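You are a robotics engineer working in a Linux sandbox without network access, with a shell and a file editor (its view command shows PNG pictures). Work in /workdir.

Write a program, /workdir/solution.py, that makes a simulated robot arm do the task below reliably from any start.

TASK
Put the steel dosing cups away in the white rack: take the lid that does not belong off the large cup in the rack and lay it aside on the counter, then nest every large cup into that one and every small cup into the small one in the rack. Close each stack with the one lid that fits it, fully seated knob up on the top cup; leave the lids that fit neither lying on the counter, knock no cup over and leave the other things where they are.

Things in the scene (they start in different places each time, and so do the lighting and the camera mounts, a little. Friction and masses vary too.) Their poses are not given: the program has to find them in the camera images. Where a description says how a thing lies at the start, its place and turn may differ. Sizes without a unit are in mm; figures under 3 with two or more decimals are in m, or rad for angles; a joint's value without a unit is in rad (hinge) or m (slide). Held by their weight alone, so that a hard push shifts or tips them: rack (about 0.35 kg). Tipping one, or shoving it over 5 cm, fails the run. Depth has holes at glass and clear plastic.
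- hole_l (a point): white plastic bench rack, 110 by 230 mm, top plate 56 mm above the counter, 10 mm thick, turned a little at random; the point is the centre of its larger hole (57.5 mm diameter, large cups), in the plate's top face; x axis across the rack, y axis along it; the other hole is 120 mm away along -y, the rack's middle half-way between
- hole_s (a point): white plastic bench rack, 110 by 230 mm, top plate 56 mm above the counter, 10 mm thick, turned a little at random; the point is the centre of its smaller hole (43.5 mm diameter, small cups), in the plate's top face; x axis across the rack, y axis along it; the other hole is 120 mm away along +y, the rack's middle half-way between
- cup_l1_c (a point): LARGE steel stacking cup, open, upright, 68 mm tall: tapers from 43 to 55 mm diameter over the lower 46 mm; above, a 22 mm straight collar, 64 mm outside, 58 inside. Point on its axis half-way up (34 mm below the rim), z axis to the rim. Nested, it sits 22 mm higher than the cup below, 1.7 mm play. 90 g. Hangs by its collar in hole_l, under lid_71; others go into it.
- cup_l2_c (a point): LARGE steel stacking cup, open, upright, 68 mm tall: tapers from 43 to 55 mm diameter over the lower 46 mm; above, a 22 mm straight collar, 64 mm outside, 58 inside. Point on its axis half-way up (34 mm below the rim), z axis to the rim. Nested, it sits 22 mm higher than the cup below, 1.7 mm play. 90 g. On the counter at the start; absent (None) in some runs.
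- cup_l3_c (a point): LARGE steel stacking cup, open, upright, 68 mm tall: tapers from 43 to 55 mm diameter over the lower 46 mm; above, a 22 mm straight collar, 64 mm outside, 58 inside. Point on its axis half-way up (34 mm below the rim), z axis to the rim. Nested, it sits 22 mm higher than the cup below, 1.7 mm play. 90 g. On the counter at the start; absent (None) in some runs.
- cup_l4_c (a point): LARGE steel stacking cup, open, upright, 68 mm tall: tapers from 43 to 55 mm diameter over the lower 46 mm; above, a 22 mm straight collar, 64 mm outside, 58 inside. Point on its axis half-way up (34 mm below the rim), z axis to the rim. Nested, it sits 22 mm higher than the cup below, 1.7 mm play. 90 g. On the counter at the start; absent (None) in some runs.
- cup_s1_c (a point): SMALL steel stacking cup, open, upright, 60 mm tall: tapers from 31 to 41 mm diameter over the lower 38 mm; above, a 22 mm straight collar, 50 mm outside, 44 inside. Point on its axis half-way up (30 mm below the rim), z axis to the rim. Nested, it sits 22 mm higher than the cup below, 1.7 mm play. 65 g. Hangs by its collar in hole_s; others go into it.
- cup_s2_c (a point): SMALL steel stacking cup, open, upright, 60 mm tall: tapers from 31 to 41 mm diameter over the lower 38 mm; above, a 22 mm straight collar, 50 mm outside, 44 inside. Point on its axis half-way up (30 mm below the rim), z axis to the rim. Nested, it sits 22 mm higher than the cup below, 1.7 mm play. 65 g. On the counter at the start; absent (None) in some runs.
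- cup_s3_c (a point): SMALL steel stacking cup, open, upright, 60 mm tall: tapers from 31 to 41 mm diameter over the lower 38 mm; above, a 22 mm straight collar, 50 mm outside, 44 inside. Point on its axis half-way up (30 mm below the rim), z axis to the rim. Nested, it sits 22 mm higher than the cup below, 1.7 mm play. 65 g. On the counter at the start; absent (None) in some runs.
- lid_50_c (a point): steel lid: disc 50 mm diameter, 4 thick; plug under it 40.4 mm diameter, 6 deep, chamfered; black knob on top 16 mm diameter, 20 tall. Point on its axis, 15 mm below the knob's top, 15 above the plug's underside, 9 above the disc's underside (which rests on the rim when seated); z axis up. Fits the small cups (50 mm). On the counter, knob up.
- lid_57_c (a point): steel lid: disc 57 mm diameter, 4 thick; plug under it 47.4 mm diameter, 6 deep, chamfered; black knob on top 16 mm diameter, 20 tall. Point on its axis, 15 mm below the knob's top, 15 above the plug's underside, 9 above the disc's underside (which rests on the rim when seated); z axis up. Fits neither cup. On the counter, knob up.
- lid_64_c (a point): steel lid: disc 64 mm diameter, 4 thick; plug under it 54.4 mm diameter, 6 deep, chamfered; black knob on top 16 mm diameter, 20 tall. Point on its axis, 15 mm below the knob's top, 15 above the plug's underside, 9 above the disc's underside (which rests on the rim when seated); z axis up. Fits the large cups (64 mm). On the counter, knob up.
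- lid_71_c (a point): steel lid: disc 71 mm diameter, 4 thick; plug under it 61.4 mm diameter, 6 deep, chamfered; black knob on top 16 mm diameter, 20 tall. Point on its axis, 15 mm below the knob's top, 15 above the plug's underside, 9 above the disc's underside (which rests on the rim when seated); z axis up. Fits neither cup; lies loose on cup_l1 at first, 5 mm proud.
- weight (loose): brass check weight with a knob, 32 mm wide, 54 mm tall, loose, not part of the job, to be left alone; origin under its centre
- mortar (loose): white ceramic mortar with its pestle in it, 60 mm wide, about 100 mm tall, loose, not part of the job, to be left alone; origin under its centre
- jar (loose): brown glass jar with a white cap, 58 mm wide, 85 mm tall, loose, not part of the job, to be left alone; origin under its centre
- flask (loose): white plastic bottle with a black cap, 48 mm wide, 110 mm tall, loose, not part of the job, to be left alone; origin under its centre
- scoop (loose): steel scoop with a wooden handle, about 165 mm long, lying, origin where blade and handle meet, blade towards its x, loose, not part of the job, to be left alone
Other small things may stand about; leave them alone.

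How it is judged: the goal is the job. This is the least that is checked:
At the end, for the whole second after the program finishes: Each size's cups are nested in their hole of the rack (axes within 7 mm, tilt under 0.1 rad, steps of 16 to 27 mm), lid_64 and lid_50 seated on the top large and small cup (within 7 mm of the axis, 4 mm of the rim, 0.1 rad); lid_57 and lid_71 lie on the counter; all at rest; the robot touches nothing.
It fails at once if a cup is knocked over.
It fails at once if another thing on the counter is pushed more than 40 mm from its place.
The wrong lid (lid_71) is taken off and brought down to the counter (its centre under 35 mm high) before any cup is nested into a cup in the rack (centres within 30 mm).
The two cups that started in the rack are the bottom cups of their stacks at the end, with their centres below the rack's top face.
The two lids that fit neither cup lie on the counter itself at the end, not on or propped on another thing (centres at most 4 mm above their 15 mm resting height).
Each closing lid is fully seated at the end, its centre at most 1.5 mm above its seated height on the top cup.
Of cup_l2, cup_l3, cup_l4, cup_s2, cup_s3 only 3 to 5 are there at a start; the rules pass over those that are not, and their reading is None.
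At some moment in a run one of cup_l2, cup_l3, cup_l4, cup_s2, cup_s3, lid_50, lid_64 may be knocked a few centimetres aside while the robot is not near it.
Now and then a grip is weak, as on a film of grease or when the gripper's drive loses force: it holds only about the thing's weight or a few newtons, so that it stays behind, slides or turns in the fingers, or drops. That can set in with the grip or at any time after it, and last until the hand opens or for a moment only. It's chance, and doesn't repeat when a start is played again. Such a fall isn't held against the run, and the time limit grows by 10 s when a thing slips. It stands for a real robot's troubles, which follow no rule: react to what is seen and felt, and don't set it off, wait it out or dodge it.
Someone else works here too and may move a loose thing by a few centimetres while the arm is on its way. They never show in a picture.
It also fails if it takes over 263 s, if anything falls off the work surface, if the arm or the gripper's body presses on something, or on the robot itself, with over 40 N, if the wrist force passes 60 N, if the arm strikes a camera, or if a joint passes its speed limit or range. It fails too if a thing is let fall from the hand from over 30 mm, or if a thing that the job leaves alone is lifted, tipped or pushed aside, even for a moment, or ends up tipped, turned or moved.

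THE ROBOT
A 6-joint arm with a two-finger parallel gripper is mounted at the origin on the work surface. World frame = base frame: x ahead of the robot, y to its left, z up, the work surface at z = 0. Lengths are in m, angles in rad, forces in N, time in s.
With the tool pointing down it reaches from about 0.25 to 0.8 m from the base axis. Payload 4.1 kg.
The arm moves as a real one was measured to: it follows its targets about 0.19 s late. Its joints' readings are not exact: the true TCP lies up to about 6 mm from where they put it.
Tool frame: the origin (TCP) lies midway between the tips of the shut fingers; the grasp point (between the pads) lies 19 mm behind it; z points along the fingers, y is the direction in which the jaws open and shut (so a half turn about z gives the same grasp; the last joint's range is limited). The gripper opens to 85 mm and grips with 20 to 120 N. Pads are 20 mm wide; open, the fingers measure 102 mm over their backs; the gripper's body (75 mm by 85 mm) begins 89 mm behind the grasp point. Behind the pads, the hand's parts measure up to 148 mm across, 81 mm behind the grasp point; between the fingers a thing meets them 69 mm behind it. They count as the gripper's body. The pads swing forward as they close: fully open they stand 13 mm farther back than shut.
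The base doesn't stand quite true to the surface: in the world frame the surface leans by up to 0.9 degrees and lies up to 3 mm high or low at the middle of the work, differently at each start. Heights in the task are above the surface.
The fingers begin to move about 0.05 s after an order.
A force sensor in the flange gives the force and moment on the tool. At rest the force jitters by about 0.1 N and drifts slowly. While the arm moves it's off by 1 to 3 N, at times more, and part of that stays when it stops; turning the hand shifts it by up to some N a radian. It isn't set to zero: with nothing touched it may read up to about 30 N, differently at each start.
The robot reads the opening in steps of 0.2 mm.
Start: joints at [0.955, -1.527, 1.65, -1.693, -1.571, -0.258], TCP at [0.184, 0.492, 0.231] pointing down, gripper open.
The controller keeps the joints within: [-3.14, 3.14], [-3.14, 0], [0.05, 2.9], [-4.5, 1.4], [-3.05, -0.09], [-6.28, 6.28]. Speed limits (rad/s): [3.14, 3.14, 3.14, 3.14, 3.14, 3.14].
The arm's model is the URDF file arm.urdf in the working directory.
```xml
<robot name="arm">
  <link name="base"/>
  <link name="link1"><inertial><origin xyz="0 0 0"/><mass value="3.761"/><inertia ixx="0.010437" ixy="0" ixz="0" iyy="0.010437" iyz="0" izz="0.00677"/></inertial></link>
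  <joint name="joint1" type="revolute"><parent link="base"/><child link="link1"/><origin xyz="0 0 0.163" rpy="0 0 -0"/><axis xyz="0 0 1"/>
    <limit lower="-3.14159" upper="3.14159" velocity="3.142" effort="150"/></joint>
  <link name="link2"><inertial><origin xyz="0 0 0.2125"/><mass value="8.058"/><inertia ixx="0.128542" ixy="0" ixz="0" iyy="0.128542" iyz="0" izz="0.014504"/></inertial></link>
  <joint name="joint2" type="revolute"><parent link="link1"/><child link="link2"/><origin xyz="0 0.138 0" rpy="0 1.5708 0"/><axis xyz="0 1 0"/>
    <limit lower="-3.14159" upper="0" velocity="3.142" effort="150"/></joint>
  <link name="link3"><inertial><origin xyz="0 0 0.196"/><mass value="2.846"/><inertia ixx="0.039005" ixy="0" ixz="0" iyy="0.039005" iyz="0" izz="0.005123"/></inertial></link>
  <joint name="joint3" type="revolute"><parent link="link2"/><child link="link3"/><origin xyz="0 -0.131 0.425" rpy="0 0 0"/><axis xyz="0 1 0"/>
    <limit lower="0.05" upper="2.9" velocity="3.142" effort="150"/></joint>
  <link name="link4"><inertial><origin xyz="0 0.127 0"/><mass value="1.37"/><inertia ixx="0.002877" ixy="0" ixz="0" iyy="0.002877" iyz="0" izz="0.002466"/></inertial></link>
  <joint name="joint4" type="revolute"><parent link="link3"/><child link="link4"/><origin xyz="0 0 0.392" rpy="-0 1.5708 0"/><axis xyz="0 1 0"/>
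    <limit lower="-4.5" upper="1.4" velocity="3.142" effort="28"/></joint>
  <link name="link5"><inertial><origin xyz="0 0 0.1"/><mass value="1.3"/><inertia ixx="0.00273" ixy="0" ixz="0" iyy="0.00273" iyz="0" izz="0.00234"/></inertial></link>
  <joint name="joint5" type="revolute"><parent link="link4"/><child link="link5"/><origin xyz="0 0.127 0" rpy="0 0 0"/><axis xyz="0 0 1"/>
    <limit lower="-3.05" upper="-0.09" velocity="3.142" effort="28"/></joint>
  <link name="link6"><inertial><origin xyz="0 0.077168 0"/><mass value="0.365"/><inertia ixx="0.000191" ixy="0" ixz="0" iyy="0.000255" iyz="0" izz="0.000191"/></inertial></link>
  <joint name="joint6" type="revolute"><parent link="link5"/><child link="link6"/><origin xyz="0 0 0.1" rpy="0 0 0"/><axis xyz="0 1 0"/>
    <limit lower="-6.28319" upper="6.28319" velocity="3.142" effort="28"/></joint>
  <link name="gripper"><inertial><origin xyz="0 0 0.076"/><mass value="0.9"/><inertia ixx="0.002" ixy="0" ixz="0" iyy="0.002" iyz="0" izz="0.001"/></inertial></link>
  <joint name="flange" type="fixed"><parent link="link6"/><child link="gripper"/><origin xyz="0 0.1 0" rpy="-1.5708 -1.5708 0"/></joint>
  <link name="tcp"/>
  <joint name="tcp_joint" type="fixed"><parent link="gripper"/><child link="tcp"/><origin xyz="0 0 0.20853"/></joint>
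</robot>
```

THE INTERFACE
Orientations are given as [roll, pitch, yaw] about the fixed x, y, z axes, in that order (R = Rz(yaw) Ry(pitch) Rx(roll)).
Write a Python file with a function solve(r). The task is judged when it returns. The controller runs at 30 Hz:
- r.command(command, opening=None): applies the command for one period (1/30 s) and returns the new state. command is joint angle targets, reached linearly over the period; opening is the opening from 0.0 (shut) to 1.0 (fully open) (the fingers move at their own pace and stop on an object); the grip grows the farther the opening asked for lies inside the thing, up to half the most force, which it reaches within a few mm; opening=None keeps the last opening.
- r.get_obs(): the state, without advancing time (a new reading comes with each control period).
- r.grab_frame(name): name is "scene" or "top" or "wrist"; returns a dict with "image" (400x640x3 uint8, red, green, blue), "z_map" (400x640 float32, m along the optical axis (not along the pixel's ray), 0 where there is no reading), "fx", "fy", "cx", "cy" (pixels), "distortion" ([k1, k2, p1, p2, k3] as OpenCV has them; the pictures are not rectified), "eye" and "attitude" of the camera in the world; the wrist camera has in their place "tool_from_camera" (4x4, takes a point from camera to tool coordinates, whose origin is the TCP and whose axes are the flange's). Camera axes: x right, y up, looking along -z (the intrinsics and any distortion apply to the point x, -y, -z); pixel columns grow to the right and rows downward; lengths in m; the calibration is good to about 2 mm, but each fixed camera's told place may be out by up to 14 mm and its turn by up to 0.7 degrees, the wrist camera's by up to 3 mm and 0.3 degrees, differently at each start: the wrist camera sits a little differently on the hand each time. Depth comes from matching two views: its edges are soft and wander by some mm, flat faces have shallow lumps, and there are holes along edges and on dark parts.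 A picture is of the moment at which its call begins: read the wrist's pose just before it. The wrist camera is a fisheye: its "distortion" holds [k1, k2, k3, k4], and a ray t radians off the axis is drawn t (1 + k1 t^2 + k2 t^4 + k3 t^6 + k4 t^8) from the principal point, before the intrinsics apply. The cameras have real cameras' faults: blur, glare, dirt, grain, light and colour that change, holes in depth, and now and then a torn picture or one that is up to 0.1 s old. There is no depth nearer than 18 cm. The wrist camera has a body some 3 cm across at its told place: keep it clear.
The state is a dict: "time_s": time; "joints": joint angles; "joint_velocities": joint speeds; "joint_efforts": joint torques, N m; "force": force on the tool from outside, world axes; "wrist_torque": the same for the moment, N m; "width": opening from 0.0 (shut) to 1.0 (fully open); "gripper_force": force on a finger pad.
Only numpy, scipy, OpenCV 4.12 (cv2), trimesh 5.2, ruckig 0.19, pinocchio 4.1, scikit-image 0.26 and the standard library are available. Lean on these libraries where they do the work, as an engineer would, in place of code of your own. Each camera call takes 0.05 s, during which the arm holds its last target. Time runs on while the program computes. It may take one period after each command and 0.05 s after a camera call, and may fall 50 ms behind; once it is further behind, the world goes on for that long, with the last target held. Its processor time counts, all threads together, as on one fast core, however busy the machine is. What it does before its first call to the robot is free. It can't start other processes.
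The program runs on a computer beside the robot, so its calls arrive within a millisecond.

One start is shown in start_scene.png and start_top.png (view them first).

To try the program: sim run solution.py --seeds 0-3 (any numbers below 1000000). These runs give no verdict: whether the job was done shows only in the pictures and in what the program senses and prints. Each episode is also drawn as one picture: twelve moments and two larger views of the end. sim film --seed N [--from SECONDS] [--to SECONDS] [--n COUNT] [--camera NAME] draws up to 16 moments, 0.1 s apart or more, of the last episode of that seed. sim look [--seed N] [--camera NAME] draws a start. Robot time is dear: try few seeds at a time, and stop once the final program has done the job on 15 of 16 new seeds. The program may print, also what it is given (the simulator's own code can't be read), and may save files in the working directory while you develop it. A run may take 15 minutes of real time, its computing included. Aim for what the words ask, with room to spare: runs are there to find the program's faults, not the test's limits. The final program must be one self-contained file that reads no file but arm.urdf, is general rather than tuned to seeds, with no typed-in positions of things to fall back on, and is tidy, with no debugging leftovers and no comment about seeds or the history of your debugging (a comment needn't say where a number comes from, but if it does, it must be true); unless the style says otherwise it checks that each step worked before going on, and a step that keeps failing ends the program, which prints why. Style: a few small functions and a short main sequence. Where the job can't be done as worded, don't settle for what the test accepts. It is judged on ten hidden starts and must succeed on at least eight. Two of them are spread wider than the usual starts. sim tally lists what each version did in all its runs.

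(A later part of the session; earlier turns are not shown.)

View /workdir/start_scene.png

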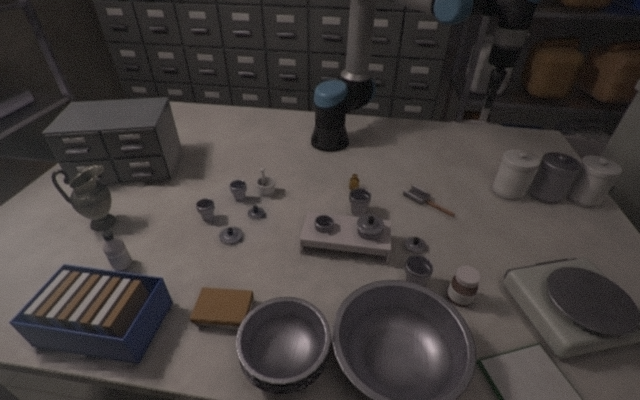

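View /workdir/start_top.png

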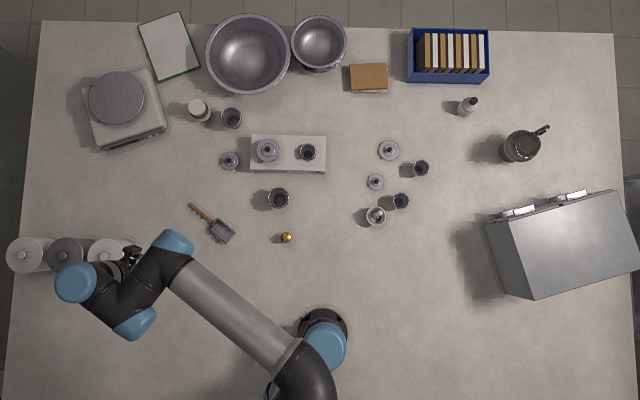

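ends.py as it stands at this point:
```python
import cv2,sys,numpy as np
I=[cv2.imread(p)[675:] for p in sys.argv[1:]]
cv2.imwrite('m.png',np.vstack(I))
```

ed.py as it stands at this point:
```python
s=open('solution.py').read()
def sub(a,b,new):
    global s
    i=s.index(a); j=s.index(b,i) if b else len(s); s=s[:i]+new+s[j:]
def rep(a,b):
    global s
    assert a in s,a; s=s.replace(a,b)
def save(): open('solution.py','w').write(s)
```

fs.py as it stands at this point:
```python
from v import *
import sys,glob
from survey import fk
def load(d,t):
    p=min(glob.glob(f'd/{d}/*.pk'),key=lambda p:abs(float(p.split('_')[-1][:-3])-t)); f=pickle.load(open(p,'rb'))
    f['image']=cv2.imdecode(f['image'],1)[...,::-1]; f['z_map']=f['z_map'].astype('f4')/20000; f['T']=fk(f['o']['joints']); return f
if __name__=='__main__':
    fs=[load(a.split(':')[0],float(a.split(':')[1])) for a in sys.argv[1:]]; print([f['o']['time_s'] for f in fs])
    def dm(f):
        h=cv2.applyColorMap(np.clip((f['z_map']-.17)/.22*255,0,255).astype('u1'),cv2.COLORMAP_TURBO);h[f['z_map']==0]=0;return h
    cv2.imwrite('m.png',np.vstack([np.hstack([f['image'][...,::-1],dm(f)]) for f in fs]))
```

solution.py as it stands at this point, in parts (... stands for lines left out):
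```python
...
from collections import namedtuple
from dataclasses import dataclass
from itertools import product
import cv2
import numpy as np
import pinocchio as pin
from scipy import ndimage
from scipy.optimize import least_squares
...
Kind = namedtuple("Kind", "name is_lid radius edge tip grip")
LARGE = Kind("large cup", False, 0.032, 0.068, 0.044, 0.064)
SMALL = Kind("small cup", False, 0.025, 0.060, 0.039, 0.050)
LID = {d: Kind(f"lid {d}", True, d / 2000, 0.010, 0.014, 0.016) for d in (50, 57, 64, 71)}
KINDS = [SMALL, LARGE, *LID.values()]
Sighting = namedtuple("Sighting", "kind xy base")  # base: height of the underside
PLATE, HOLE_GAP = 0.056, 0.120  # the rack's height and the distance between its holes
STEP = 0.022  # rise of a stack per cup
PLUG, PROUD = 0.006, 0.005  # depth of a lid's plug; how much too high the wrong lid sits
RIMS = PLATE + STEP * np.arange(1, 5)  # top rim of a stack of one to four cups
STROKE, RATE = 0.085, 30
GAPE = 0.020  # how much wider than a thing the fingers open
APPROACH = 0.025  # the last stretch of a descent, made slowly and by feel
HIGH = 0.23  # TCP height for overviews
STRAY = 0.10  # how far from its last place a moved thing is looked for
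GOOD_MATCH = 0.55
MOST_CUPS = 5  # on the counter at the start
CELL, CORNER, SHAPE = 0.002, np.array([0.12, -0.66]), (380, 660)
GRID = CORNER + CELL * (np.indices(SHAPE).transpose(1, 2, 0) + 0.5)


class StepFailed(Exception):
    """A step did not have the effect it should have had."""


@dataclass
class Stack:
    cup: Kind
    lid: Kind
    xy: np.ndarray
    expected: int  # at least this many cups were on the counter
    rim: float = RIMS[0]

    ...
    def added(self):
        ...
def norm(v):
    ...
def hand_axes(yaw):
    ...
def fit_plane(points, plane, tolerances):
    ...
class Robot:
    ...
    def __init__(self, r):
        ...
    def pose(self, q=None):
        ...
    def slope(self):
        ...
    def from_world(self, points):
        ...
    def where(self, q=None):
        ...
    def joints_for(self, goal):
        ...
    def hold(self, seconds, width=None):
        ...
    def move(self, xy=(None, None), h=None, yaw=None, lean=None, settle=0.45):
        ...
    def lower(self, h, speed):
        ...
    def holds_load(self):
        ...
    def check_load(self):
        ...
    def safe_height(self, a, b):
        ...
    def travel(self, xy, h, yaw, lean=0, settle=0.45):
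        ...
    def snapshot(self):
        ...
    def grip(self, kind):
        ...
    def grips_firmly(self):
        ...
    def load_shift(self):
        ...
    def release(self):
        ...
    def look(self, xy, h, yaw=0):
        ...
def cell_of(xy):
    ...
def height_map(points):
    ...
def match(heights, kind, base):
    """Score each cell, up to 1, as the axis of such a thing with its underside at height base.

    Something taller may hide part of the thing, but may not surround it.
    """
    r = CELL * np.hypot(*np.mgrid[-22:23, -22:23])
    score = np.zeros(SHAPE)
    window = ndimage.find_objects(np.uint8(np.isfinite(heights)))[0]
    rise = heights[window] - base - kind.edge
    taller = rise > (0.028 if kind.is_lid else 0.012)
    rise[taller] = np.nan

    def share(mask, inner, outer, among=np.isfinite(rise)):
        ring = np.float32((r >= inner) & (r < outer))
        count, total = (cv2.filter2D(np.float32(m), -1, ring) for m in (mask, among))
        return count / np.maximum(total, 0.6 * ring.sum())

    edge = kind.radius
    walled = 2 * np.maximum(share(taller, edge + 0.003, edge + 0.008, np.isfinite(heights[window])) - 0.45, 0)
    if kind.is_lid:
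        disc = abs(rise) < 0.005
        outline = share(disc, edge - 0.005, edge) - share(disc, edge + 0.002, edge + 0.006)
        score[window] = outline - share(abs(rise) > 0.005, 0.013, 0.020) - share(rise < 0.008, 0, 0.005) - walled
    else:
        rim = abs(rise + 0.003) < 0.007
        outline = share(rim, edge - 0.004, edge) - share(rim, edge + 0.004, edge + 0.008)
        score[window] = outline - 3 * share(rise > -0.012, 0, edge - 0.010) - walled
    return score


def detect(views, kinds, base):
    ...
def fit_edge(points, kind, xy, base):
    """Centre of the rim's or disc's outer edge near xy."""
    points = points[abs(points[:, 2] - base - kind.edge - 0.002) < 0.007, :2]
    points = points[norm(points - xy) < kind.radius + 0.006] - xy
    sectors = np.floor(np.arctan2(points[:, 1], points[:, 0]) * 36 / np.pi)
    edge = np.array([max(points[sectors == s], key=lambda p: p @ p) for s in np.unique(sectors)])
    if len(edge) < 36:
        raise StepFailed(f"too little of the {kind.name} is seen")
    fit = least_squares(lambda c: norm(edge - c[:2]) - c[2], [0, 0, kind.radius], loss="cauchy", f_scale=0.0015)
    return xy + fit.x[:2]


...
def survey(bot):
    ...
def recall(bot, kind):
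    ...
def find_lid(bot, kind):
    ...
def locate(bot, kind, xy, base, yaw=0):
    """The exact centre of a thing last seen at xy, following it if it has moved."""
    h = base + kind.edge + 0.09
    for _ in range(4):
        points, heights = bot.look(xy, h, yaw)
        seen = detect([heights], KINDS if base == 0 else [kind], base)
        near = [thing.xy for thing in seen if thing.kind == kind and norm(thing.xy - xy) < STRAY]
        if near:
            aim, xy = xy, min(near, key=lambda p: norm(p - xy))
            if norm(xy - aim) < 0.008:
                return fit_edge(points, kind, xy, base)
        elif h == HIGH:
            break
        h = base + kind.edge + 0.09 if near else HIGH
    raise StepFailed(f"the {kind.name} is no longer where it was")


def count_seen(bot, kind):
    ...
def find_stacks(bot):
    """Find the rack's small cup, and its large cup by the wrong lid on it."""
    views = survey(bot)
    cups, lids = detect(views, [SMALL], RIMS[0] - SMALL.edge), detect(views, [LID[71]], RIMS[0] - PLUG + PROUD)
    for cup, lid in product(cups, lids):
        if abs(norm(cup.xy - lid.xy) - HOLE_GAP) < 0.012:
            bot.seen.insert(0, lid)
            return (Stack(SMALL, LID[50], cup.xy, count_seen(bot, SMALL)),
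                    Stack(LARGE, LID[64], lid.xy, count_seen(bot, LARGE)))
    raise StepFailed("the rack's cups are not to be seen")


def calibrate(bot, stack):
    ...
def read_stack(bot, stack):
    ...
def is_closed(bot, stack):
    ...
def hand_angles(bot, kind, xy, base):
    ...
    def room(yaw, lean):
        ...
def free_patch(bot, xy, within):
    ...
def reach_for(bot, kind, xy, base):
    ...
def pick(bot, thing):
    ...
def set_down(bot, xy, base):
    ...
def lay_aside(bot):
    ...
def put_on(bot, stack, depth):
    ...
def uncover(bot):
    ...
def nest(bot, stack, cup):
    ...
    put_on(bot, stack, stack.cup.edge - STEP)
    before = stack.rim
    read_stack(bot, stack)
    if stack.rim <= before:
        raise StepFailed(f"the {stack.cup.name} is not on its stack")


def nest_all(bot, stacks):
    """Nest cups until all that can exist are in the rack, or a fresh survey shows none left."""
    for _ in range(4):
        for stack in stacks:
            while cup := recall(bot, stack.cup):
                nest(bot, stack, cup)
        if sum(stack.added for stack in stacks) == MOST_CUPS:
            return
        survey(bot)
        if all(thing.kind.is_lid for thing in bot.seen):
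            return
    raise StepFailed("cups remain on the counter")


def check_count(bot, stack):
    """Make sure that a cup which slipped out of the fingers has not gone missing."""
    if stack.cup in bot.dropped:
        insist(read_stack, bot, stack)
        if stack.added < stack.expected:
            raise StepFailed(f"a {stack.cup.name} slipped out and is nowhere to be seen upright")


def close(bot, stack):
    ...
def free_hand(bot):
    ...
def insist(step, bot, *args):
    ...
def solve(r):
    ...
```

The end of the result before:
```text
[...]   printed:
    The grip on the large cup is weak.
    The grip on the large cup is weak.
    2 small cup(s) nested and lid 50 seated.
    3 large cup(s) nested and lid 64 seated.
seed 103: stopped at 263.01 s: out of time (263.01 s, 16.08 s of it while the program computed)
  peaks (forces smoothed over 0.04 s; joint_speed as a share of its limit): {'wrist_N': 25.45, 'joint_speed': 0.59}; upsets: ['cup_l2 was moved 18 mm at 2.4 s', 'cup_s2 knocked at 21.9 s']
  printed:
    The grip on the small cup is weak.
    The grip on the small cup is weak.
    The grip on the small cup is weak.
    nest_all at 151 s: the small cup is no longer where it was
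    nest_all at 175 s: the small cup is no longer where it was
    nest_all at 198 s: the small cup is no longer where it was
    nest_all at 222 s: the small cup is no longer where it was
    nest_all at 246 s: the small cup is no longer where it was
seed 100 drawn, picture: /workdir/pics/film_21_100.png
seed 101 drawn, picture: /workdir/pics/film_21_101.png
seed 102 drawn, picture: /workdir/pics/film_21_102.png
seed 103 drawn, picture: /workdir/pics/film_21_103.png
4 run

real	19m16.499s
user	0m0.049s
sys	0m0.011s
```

```bash
cd /workdir; python3 ends.py pics/film_21_10[012].png
```

View /workdir/m.png

View /workdir/pics/film_21_103.png

```bash
cd /workdir; sim film --seed 103 --from 148.5 --to 151 --n 4 --camera wrist
```

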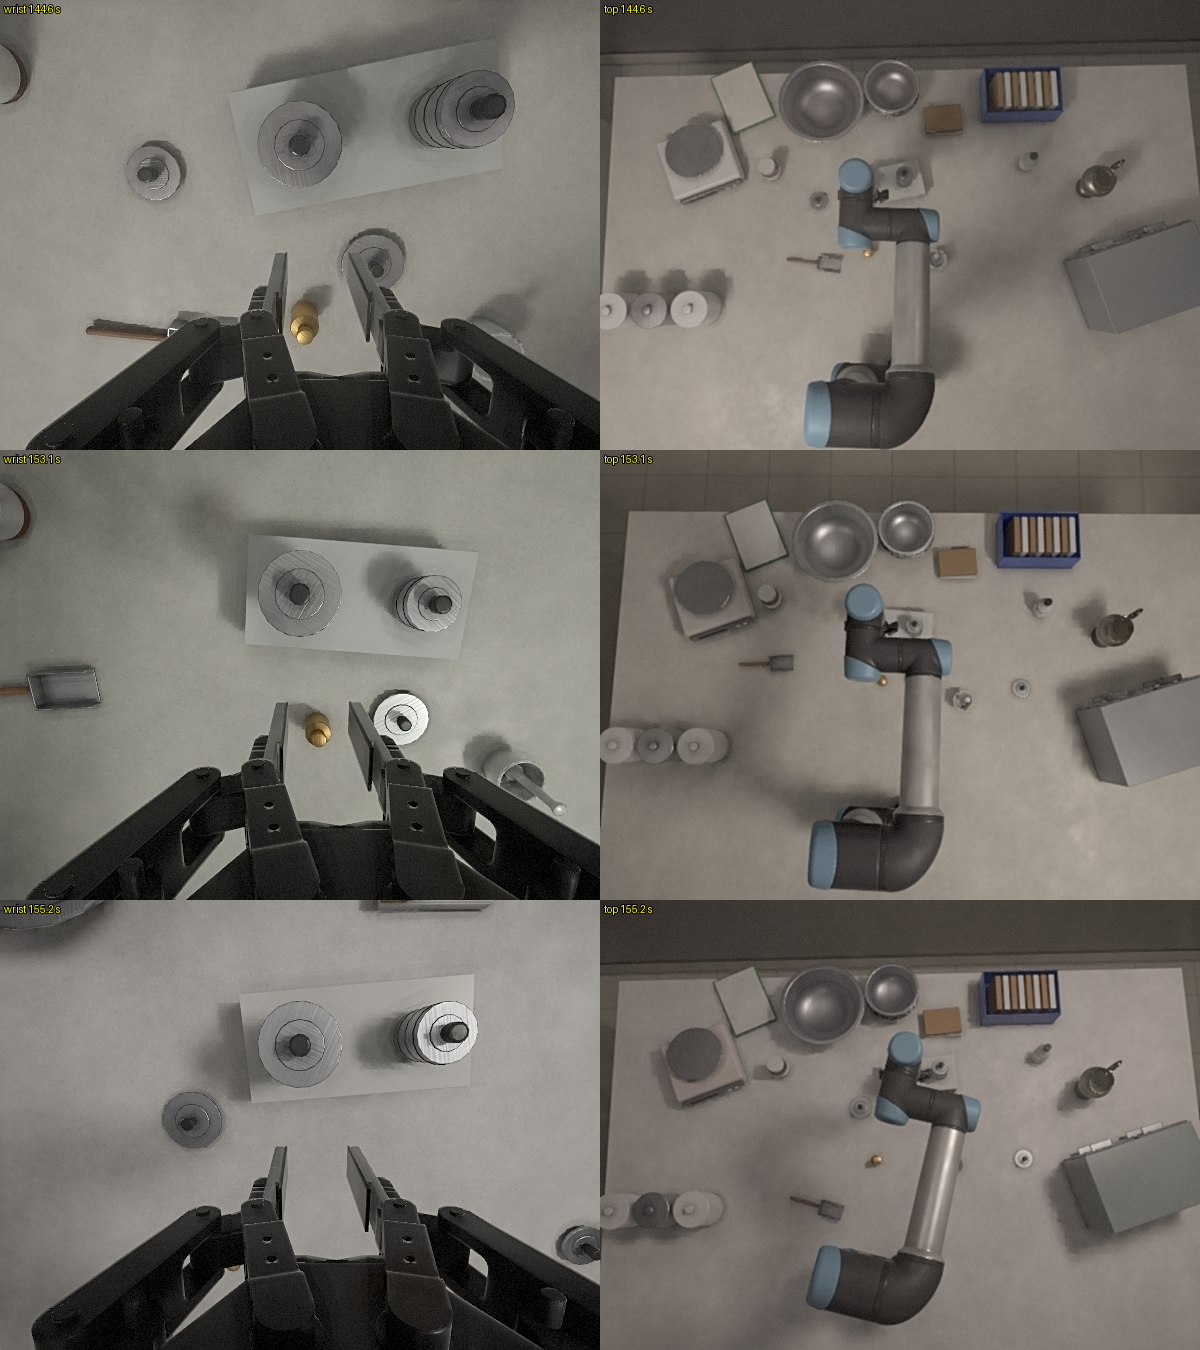

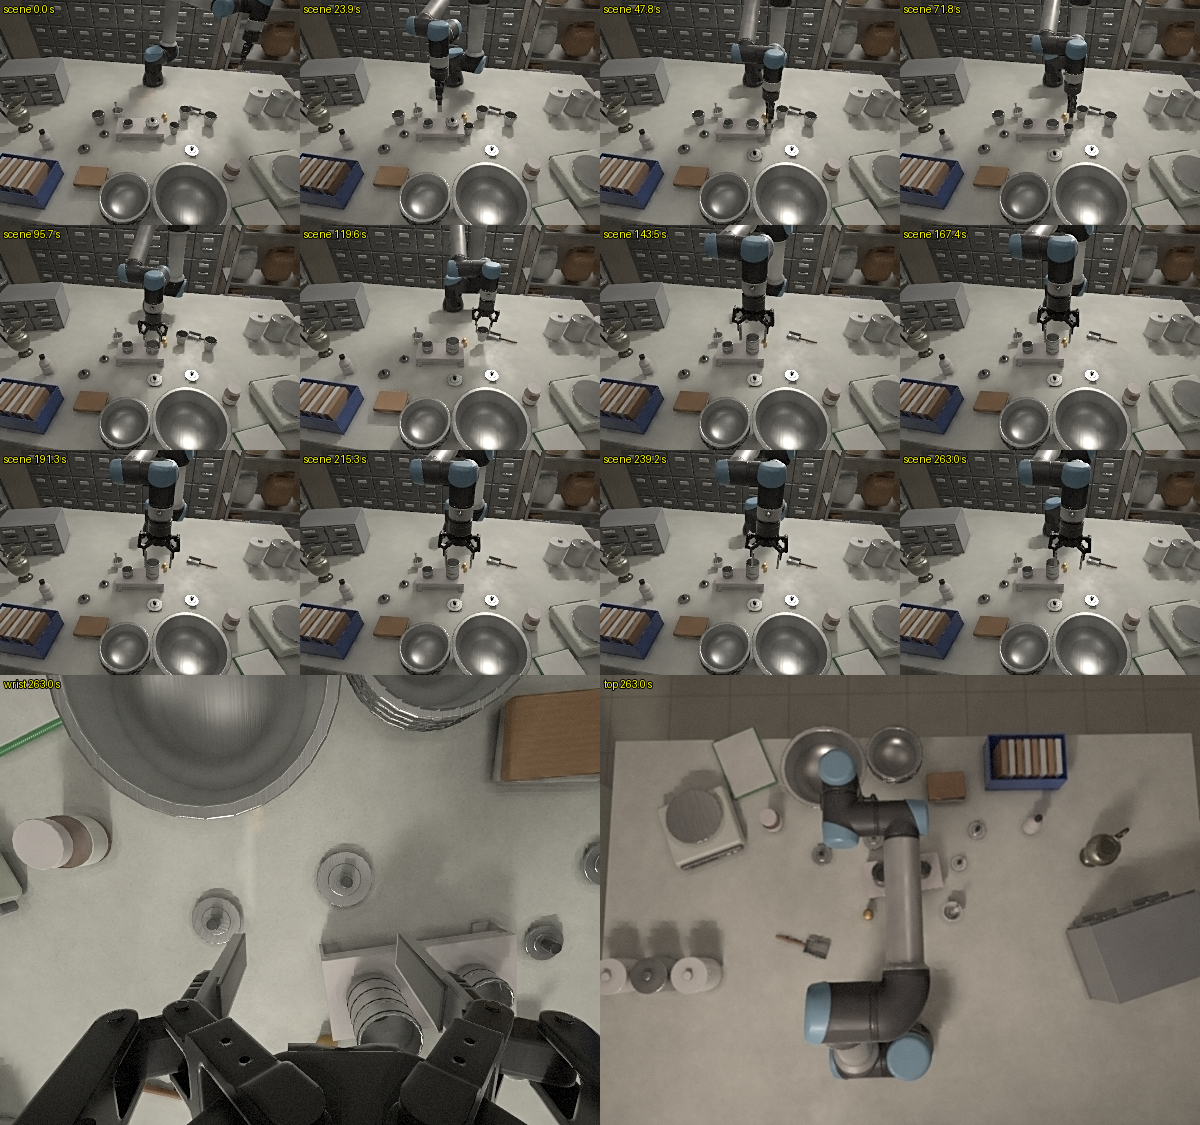

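```text
picture: /workdir/pics/part_1_103.png
```

View /workdir/pics/part_1_103.png

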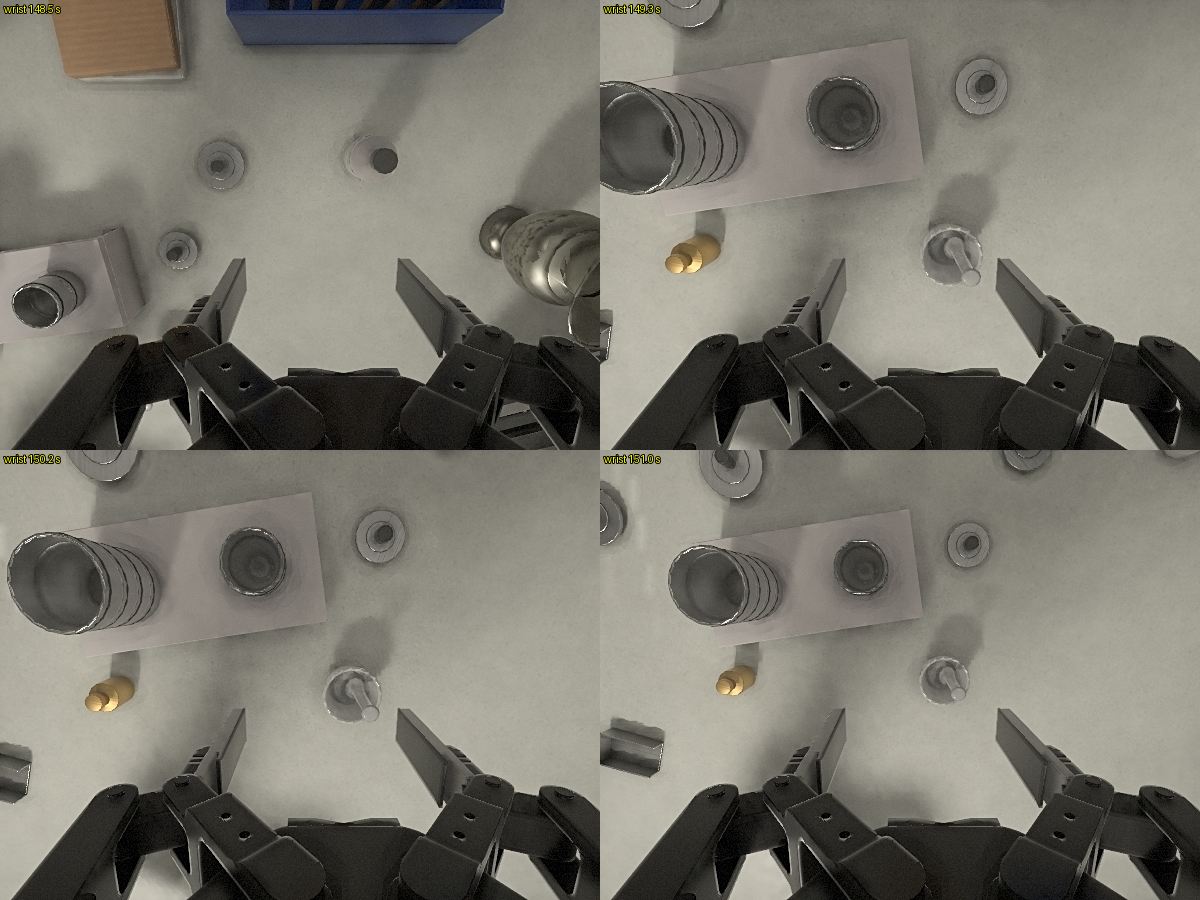

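```bash
cd /workdir; python3 - <<'E'
from ed import *
rep('''@dataclass
''','''class NotThere(StepFailed):
    """A close look did not bear out a sighting."""


@dataclass
''')
rep('raise StepFailed(f"the {kind.name} is no longer where it was")','raise NotThere(f"a close look shows no upright {kind.name} near {xy.round(2)}")')
sub("def nest_all","def check_count",'''def nest_seen(bot, stacks):
    """Nest the cups on the list of sightings; returns how many there really were."""
    count = 0
    for stack in stacks:
        while cup := recall(bot, stack.cup):
            try:
                nest(bot, stack, cup)
                count += 1
            except NotThere as finding:
                print(f"Passing on: {finding}.")
    return count


def nest_all(bot, stacks):
    """Nest cups until all that can exist are in the rack, or a fresh survey turns up no more."""
    nest_seen(bot, stacks)
    while sum(stack.added for stack in stacks) < MOST_CUPS:
        survey(bot)
        if not nest_seen(bot, stacks):
            return


''')
rep("            bot.seen.insert(0, lid)\n","""            off_rack = [thing for thing in bot.seen if norm(thing.xy - [cup.xy, lid.xy]).min() > 0.072]
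            bot.seen = [lid, *off_rack]
""")
save()
E
time sim run solution.py --seeds 103,200,201,202; python3 ends.py $(ls -t pics/film_*.png | head -4 | sort)
```

View /workdir/m.png

```text
seed 103: ran (156.33 s, 7.0 s of it while the program computed)
  peaks (forces smoothed over 0.04 s; joint_speed as a share of its limit): {'wrist_N': 25.58, 'joint_speed': 0.59}; upsets: ['cup_l2 was moved 18 mm at 2.4 s', 'cup_s2 knocked at 21.9 s']
  printed:
    Passing on: a close look shows no upright small cup near [ 0.5  -0.09].
    1 small cup(s) nested and lid 50 seated.
    3 large cup(s) nested and lid 64 seated.
seed 200: ran (152.2 s, 6.38 s of it while the program computed)
  peaks (forces smoothed over 0.04 s; joint_speed as a share of its limit): {'wrist_N': 20.63, 'joint_speed': 0.59}
  printed:
    1 small cup(s) nested and lid 50 seated.
    3 large cup(s) nested and lid 64 seated.
seed 201: ran (185.3 s, 10.77 s of it while the program computed)
  peaks (forces smoothed over 0.04 s; joint_speed as a share of its limit): {'wrist_N': 26.04, 'joint_speed': 0.67}; upsets: ['cup_l4 knocked at 10.1 s']
  printed:
    nest_all at 60 s: too little of the large cup is seen
    nest_all at 99 s: too little of the large cup is seen
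    0 small cup(s) nested and lid 50 seated.
    3 large cup(s) nested and lid 64 seated.
seed 202: ran (153.79 s, 6.56 s of it while the program computed)
  peaks (forces smoothed over 0.04 s; joint_speed as a share of its limit): {'wrist_N': 23.82, 'joint_speed': 0.59}; upsets: ['cup_l3 knocked at 31.5 s']
  printed:
    1 small cup(s) nested and lid 50 seated.
    3 large cup(s) nested and lid 64 seated.
seed 103 drawn, picture: /workdir/pics/film_25_103.png
seed 200 drawn, picture: /workdir/pics/film_25_200.png
seed 201 drawn, picture: /workdir/pics/film_25_201.png
seed 202 drawn, picture: /workdir/pics/film_25_202.png
4 run

real	12m18.423s
user	0m0.052s
sys	0m0.017s
```

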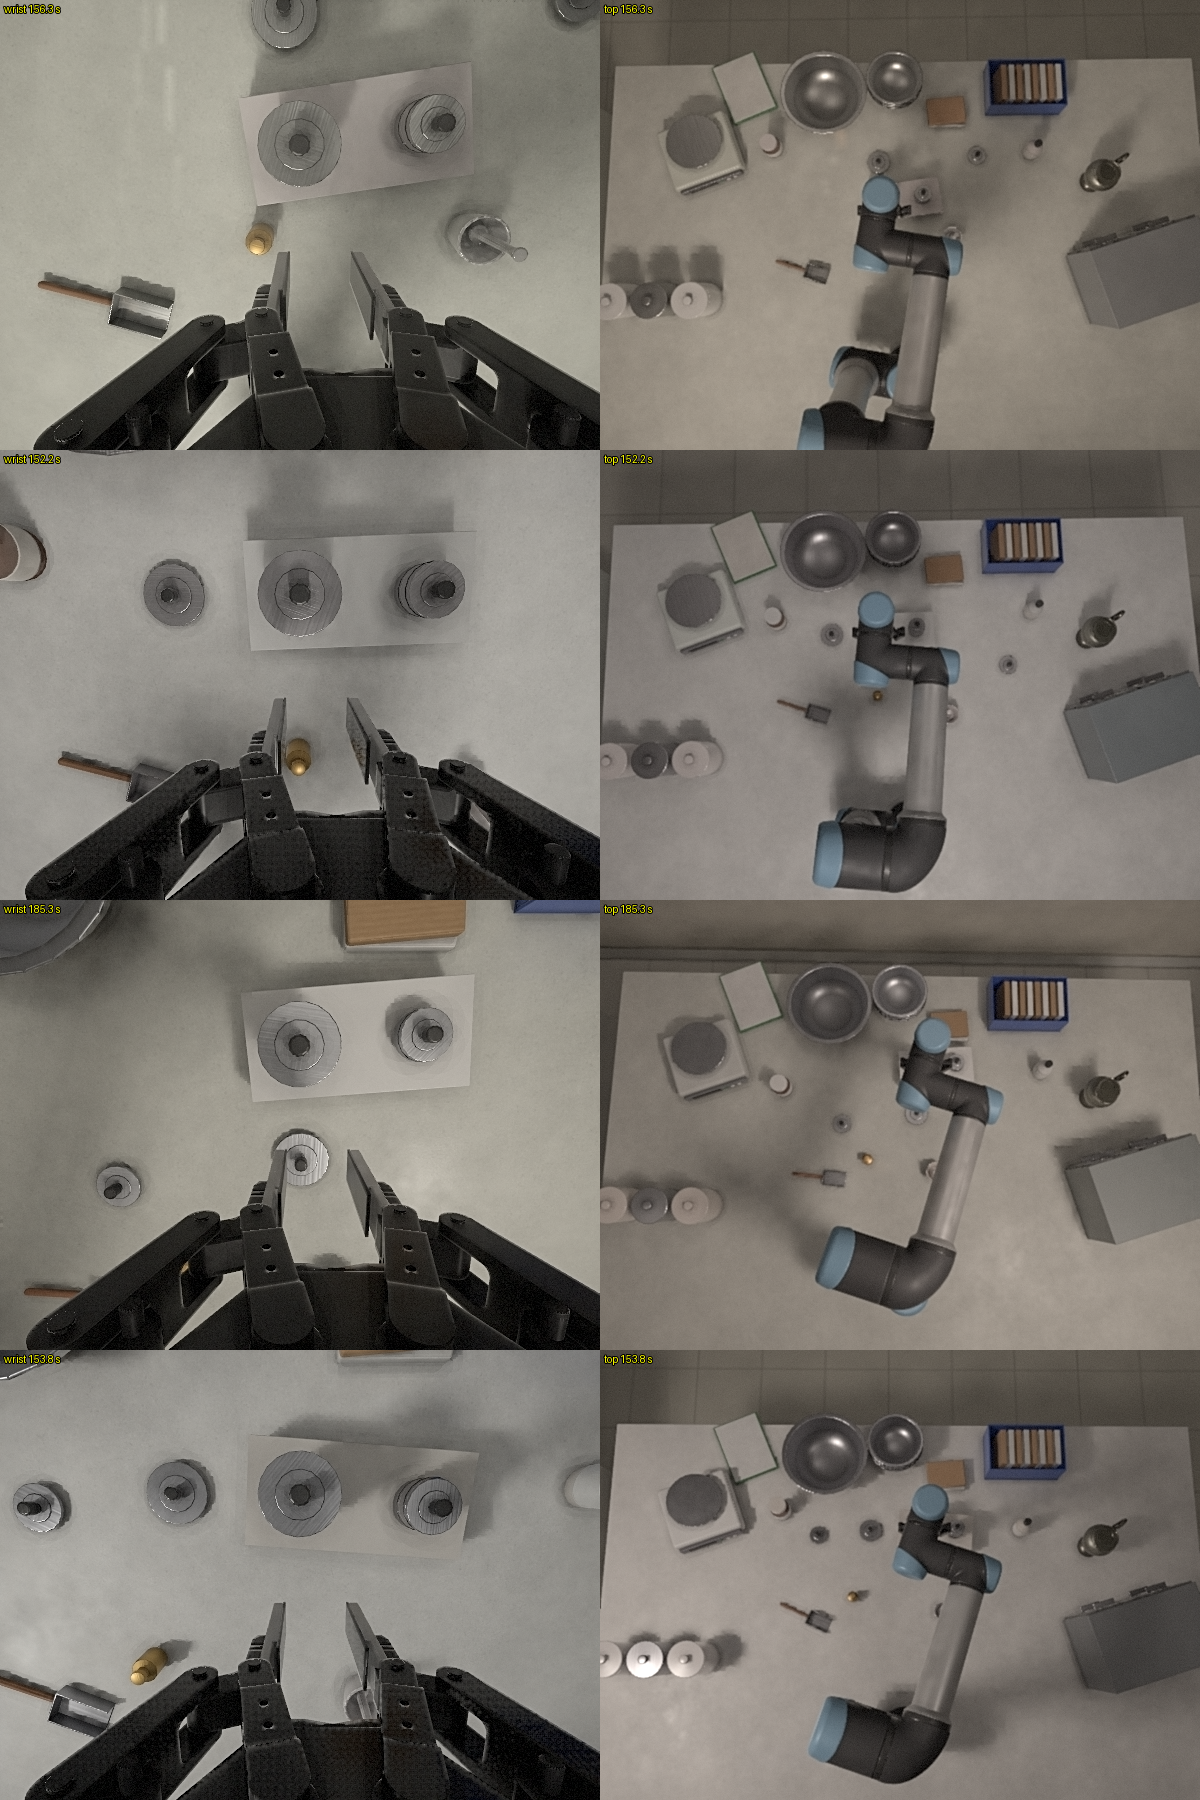

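```bash
cd /workdir; sim film --seed 201 --from 59 --to 60 --n 2 --camera wrist; cat > t4.py <<'E'
from fs import *
import solution as S
class R:
    def get_obs(s): return s.f['o']
    def grab_frame(s,n): return s.f
for d in ('r234170',):
    ts=sorted(float(p.split('_')[-1][:-3]) for p in glob.glob(f'd/{d}/*.pk'))
    r=R();r.f=load(d,0);b=S.Robot(r);b.travel=lambda*a:0
    for t in ts[1:]:
        r.f=load(d,t);c=(b.pose()@b.mount)[:2,3];P,H=b.look(c,0)
        for k in (S.SMALL,S.LARGE):
          for base in (0,*(S.RIMS-k.edge)):
            for th in S.detect([H],[k],base):
                if S.norm(th.xy-c)<.07:
                    ring=P[(abs(S.norm(P[:,:2]-th.xy)-k.radius+.0015)<.0015),2]-base-k.edge;o=[]
                    for sh in (0,-.005):
                        try:o.append(((S.fit_edge(P,k,th.xy,base+sh)-th.xy)*1e3).round(2))
                        except S.StepFailed:o.append(None)
                    print(t,k.name,round(base,3),'above',round(b.where()[2]-base-k.edge,3),'rim',round(np.median(ring)*1e3,1),S.match(H,k,base).max().round(2),*o)
E
python3 t4.py
```

```text
picture: /workdir/pics/part_2_201.png
9.3 large cup 0 above 0.161 rim -6.7 0.89 [-1.16  1.11] [-0.94  0.94]
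28.1 small cup 0.018 above 0.088 rim -2.9 0.92 [0.43 0.21] [0.46 0.11]
32.0 small cup 0.018 above 0.09 rim -3.0 0.9 [-0.14  0.48] [-0.29  0.52]
49.3 small cup 0 above 0.086 rim -3.4 0.92 [-0.27  0.7 ] [-0.26  0.7 ]
56.5 small cup 0.018 above 0.067 rim -2.5 0.95 [-0.23 -0.63] [-0.05 -0.75]
62.6 small cup 0.04 above 0.038 rim -1.9 0.95 [-0.2  -0.34] [-0.21 -0.33]
64.6 small cup 0 above 0.09 rim -4.0 0.93 [-0.1  -0.79] [-0.06 -0.81]
71.9 small cup 0.04 above 0.068 rim -2.5 0.93 [-0.09 -0.15] [-0.11 -0.14]
79.8 small cup 0 above 0.09 rim -3.9 0.9 [ 0.56 -0.76] [ 0.52 -0.79]
81.1 small cup 0 above 0.09 rim -3.8 0.93 [ 0.4 -0.4] [ 0.45 -0.39]
87.5 small cup 0 above 0.09 rim -3.8 0.94 [ 0.44 -0.03] [ 0.46 -0.04]
94.4 small cup 0.04 above 0.068 rim -2.6 0.95 [-0.1  -0.41] [-0.09 -0.41]
100.6 small cup 0.062 above 0.038 rim -2.2 0.92 [-0.59 -0.23] [-0.59 -0.23]
102.1 large cup 0 above 0.09 rim -3.4 0.87 [0.53 0.34] [0.53 0.33]
109.7 large cup 0.01 above 0.073 rim -2.5 0.9 [-0.69 -0.44] [-0.69 -0.47]
116.0 large cup 0.032 above 0.038 rim -2.1 0.91 [ 0.8  -0.32] [ 0.8  -0.32]
117.5 large cup 0 above 0.089 rim -3.9 0.83 [-0.51 -0.4 ] [-0.53 -0.37]
124.1 large cup 0.032 above 0.075 rim -2.8 0.9 [-0.96 -0.1 ] [-0.92 -0.04]
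130.2 large cup 0.054 above 0.038 rim -2.4 0.88 [-1.07  0.18] [-1.07  0.18]
132.2 large cup 0 above 0.089 rim -3.7 0.85 [ 0.16 -0.93] [ 0.17 -0.92]
139.2 large cup 0.054 above 0.074 rim -3.3 0.88 [-0.7   0.33] [-0.7   0.33]
145.4 large cup 0.076 above 0.038 rim -2.2 0.91 [-0.67  0.17] [-0.67  0.17]
Traceback (most recent call last):
  File "/workdir/t4.py", line 10, in <module>
    r.f=load(d,t);c=(b.pose()@b.mount)[:2,3];P,H=b.look(c,0)
                                                 ~~~~~~^^^^^
  File "/workdir/solution.py", line 228, in look
    self.plane = fit_plane(points[::15], self.plane, (0.02, 0.008, 0.004, 0.002, 0.002))
                 ~~~~~~~~~^^^^^^^^^^^^^^^^^^^^^^^^^^^^^^^^^^^^^^^^^^^^^^^^^^^^^^^^^^^^^^
  File "/workdir/solution.py", line 75, in fit_plane
    raise StepFailed("too little of a flat face is seen")
solution.StepFailed: too little of a flat face is seen
```

View /workdir/pics/part_2_201.png

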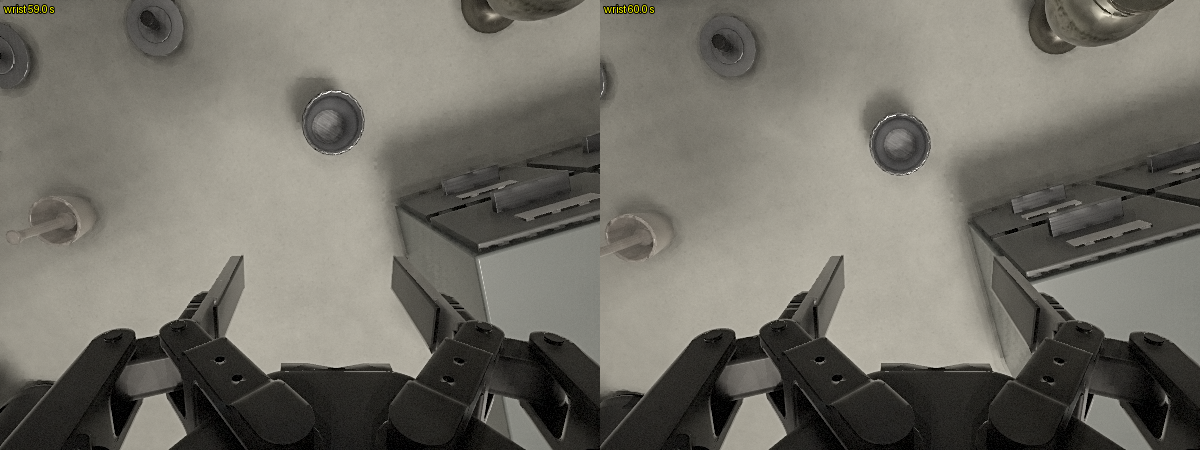

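```bash
cd /workdir; python3 - <<'E'
from ed import *
rep("    points = points[abs(points[:, 2] - base - kind.edge - 0.002) < 0.007, :2]\n","    level = base + kind.edge + (0.002 if kind.is_lid else -RIM_BLUR)\n    points = points[abs(points[:, 2] - level) < 0.007, :2]\n")
rep("abs(rise + 0.003) < 0.007","abs(rise + RIM_BLUR) < 0.007")
rep("GOOD_MATCH = 0.55","RIM_BLUR = 0.003  # soft depth edges make a thin rim look lower than it is\nGOOD_MATCH = 0.55")
save()
E
time sim run solution.py --seeds 300-303; python3 ends.py $(ls -t pics/film_*.png | head -4 | sort)
```

View /workdir/m.png

```text
seed 300: ran (137.87 s, 6.58 s of it while the program computed)
  peaks (forces smoothed over 0.04 s; joint_speed as a share of its limit): {'wrist_N': 18.62, 'joint_speed': 0.59}; upsets: ['cup_l2 was moved 15 mm at 25.2 s']
  printed:
    1 small cup(s) nested and lid 50 seated.
    2 large cup(s) nested and lid 64 seated.
seed 301: ran (134.99 s, 6.17 s of it while the program computed)
  peaks (forces smoothed over 0.04 s; joint_speed as a share of its limit): {'wrist_N': 23.04, 'joint_speed': 0.68}; upsets: ['cup_l3 was moved 23 mm at 2.7 s']
  printed:
    1 small cup(s) nested and lid 50 seated.
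    2 large cup(s) nested and lid 64 seated.
seed 302: ran (165.46 s, 5.79 s of it while the program computed)
  peaks (forces smoothed over 0.04 s; joint_speed as a share of its limit): {'wrist_N': 26.96, 'joint_speed': 0.59}; upsets: ['cup_l2 was moved 35 mm at 2.7 s']
  printed:
    nest_all at 51 s: the small cup has shifted in the fingers
    Passing on: a close look shows no upright large cup near [0.4  0.16].
    2 small cup(s) nested and lid 50 seated.
    3 large cup(s) nested and lid 64 seated.
seed 303: ran (169.74 s, 7.22 s of it while the program computed)
  peaks (forces smoothed over 0.04 s; joint_speed as a share of its limit): {'wrist_N': 25.73, 'joint_speed': 0.59}; upsets: ['lid_50 knocked at 51.7 s']
  printed:
    nest_all at 50 s: the small cup has shifted in the fingers
    nest_all at 96 s: the large cup has shifted in the fingers
    1 small cup(s) nested and lid 50 seated.
    2 large cup(s) nested and lid 64 seated.
seed 300 drawn, picture: /workdir/pics/film_29_300.png
seed 301 drawn, picture: /workdir/pics/film_29_301.png
seed 302 drawn, picture: /workdir/pics/film_29_302.png
seed 303 drawn, picture: /workdir/pics/film_29_303.png
4 run

real	12m13.757s
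user	0m0.030s
sys	0m0.018s
```

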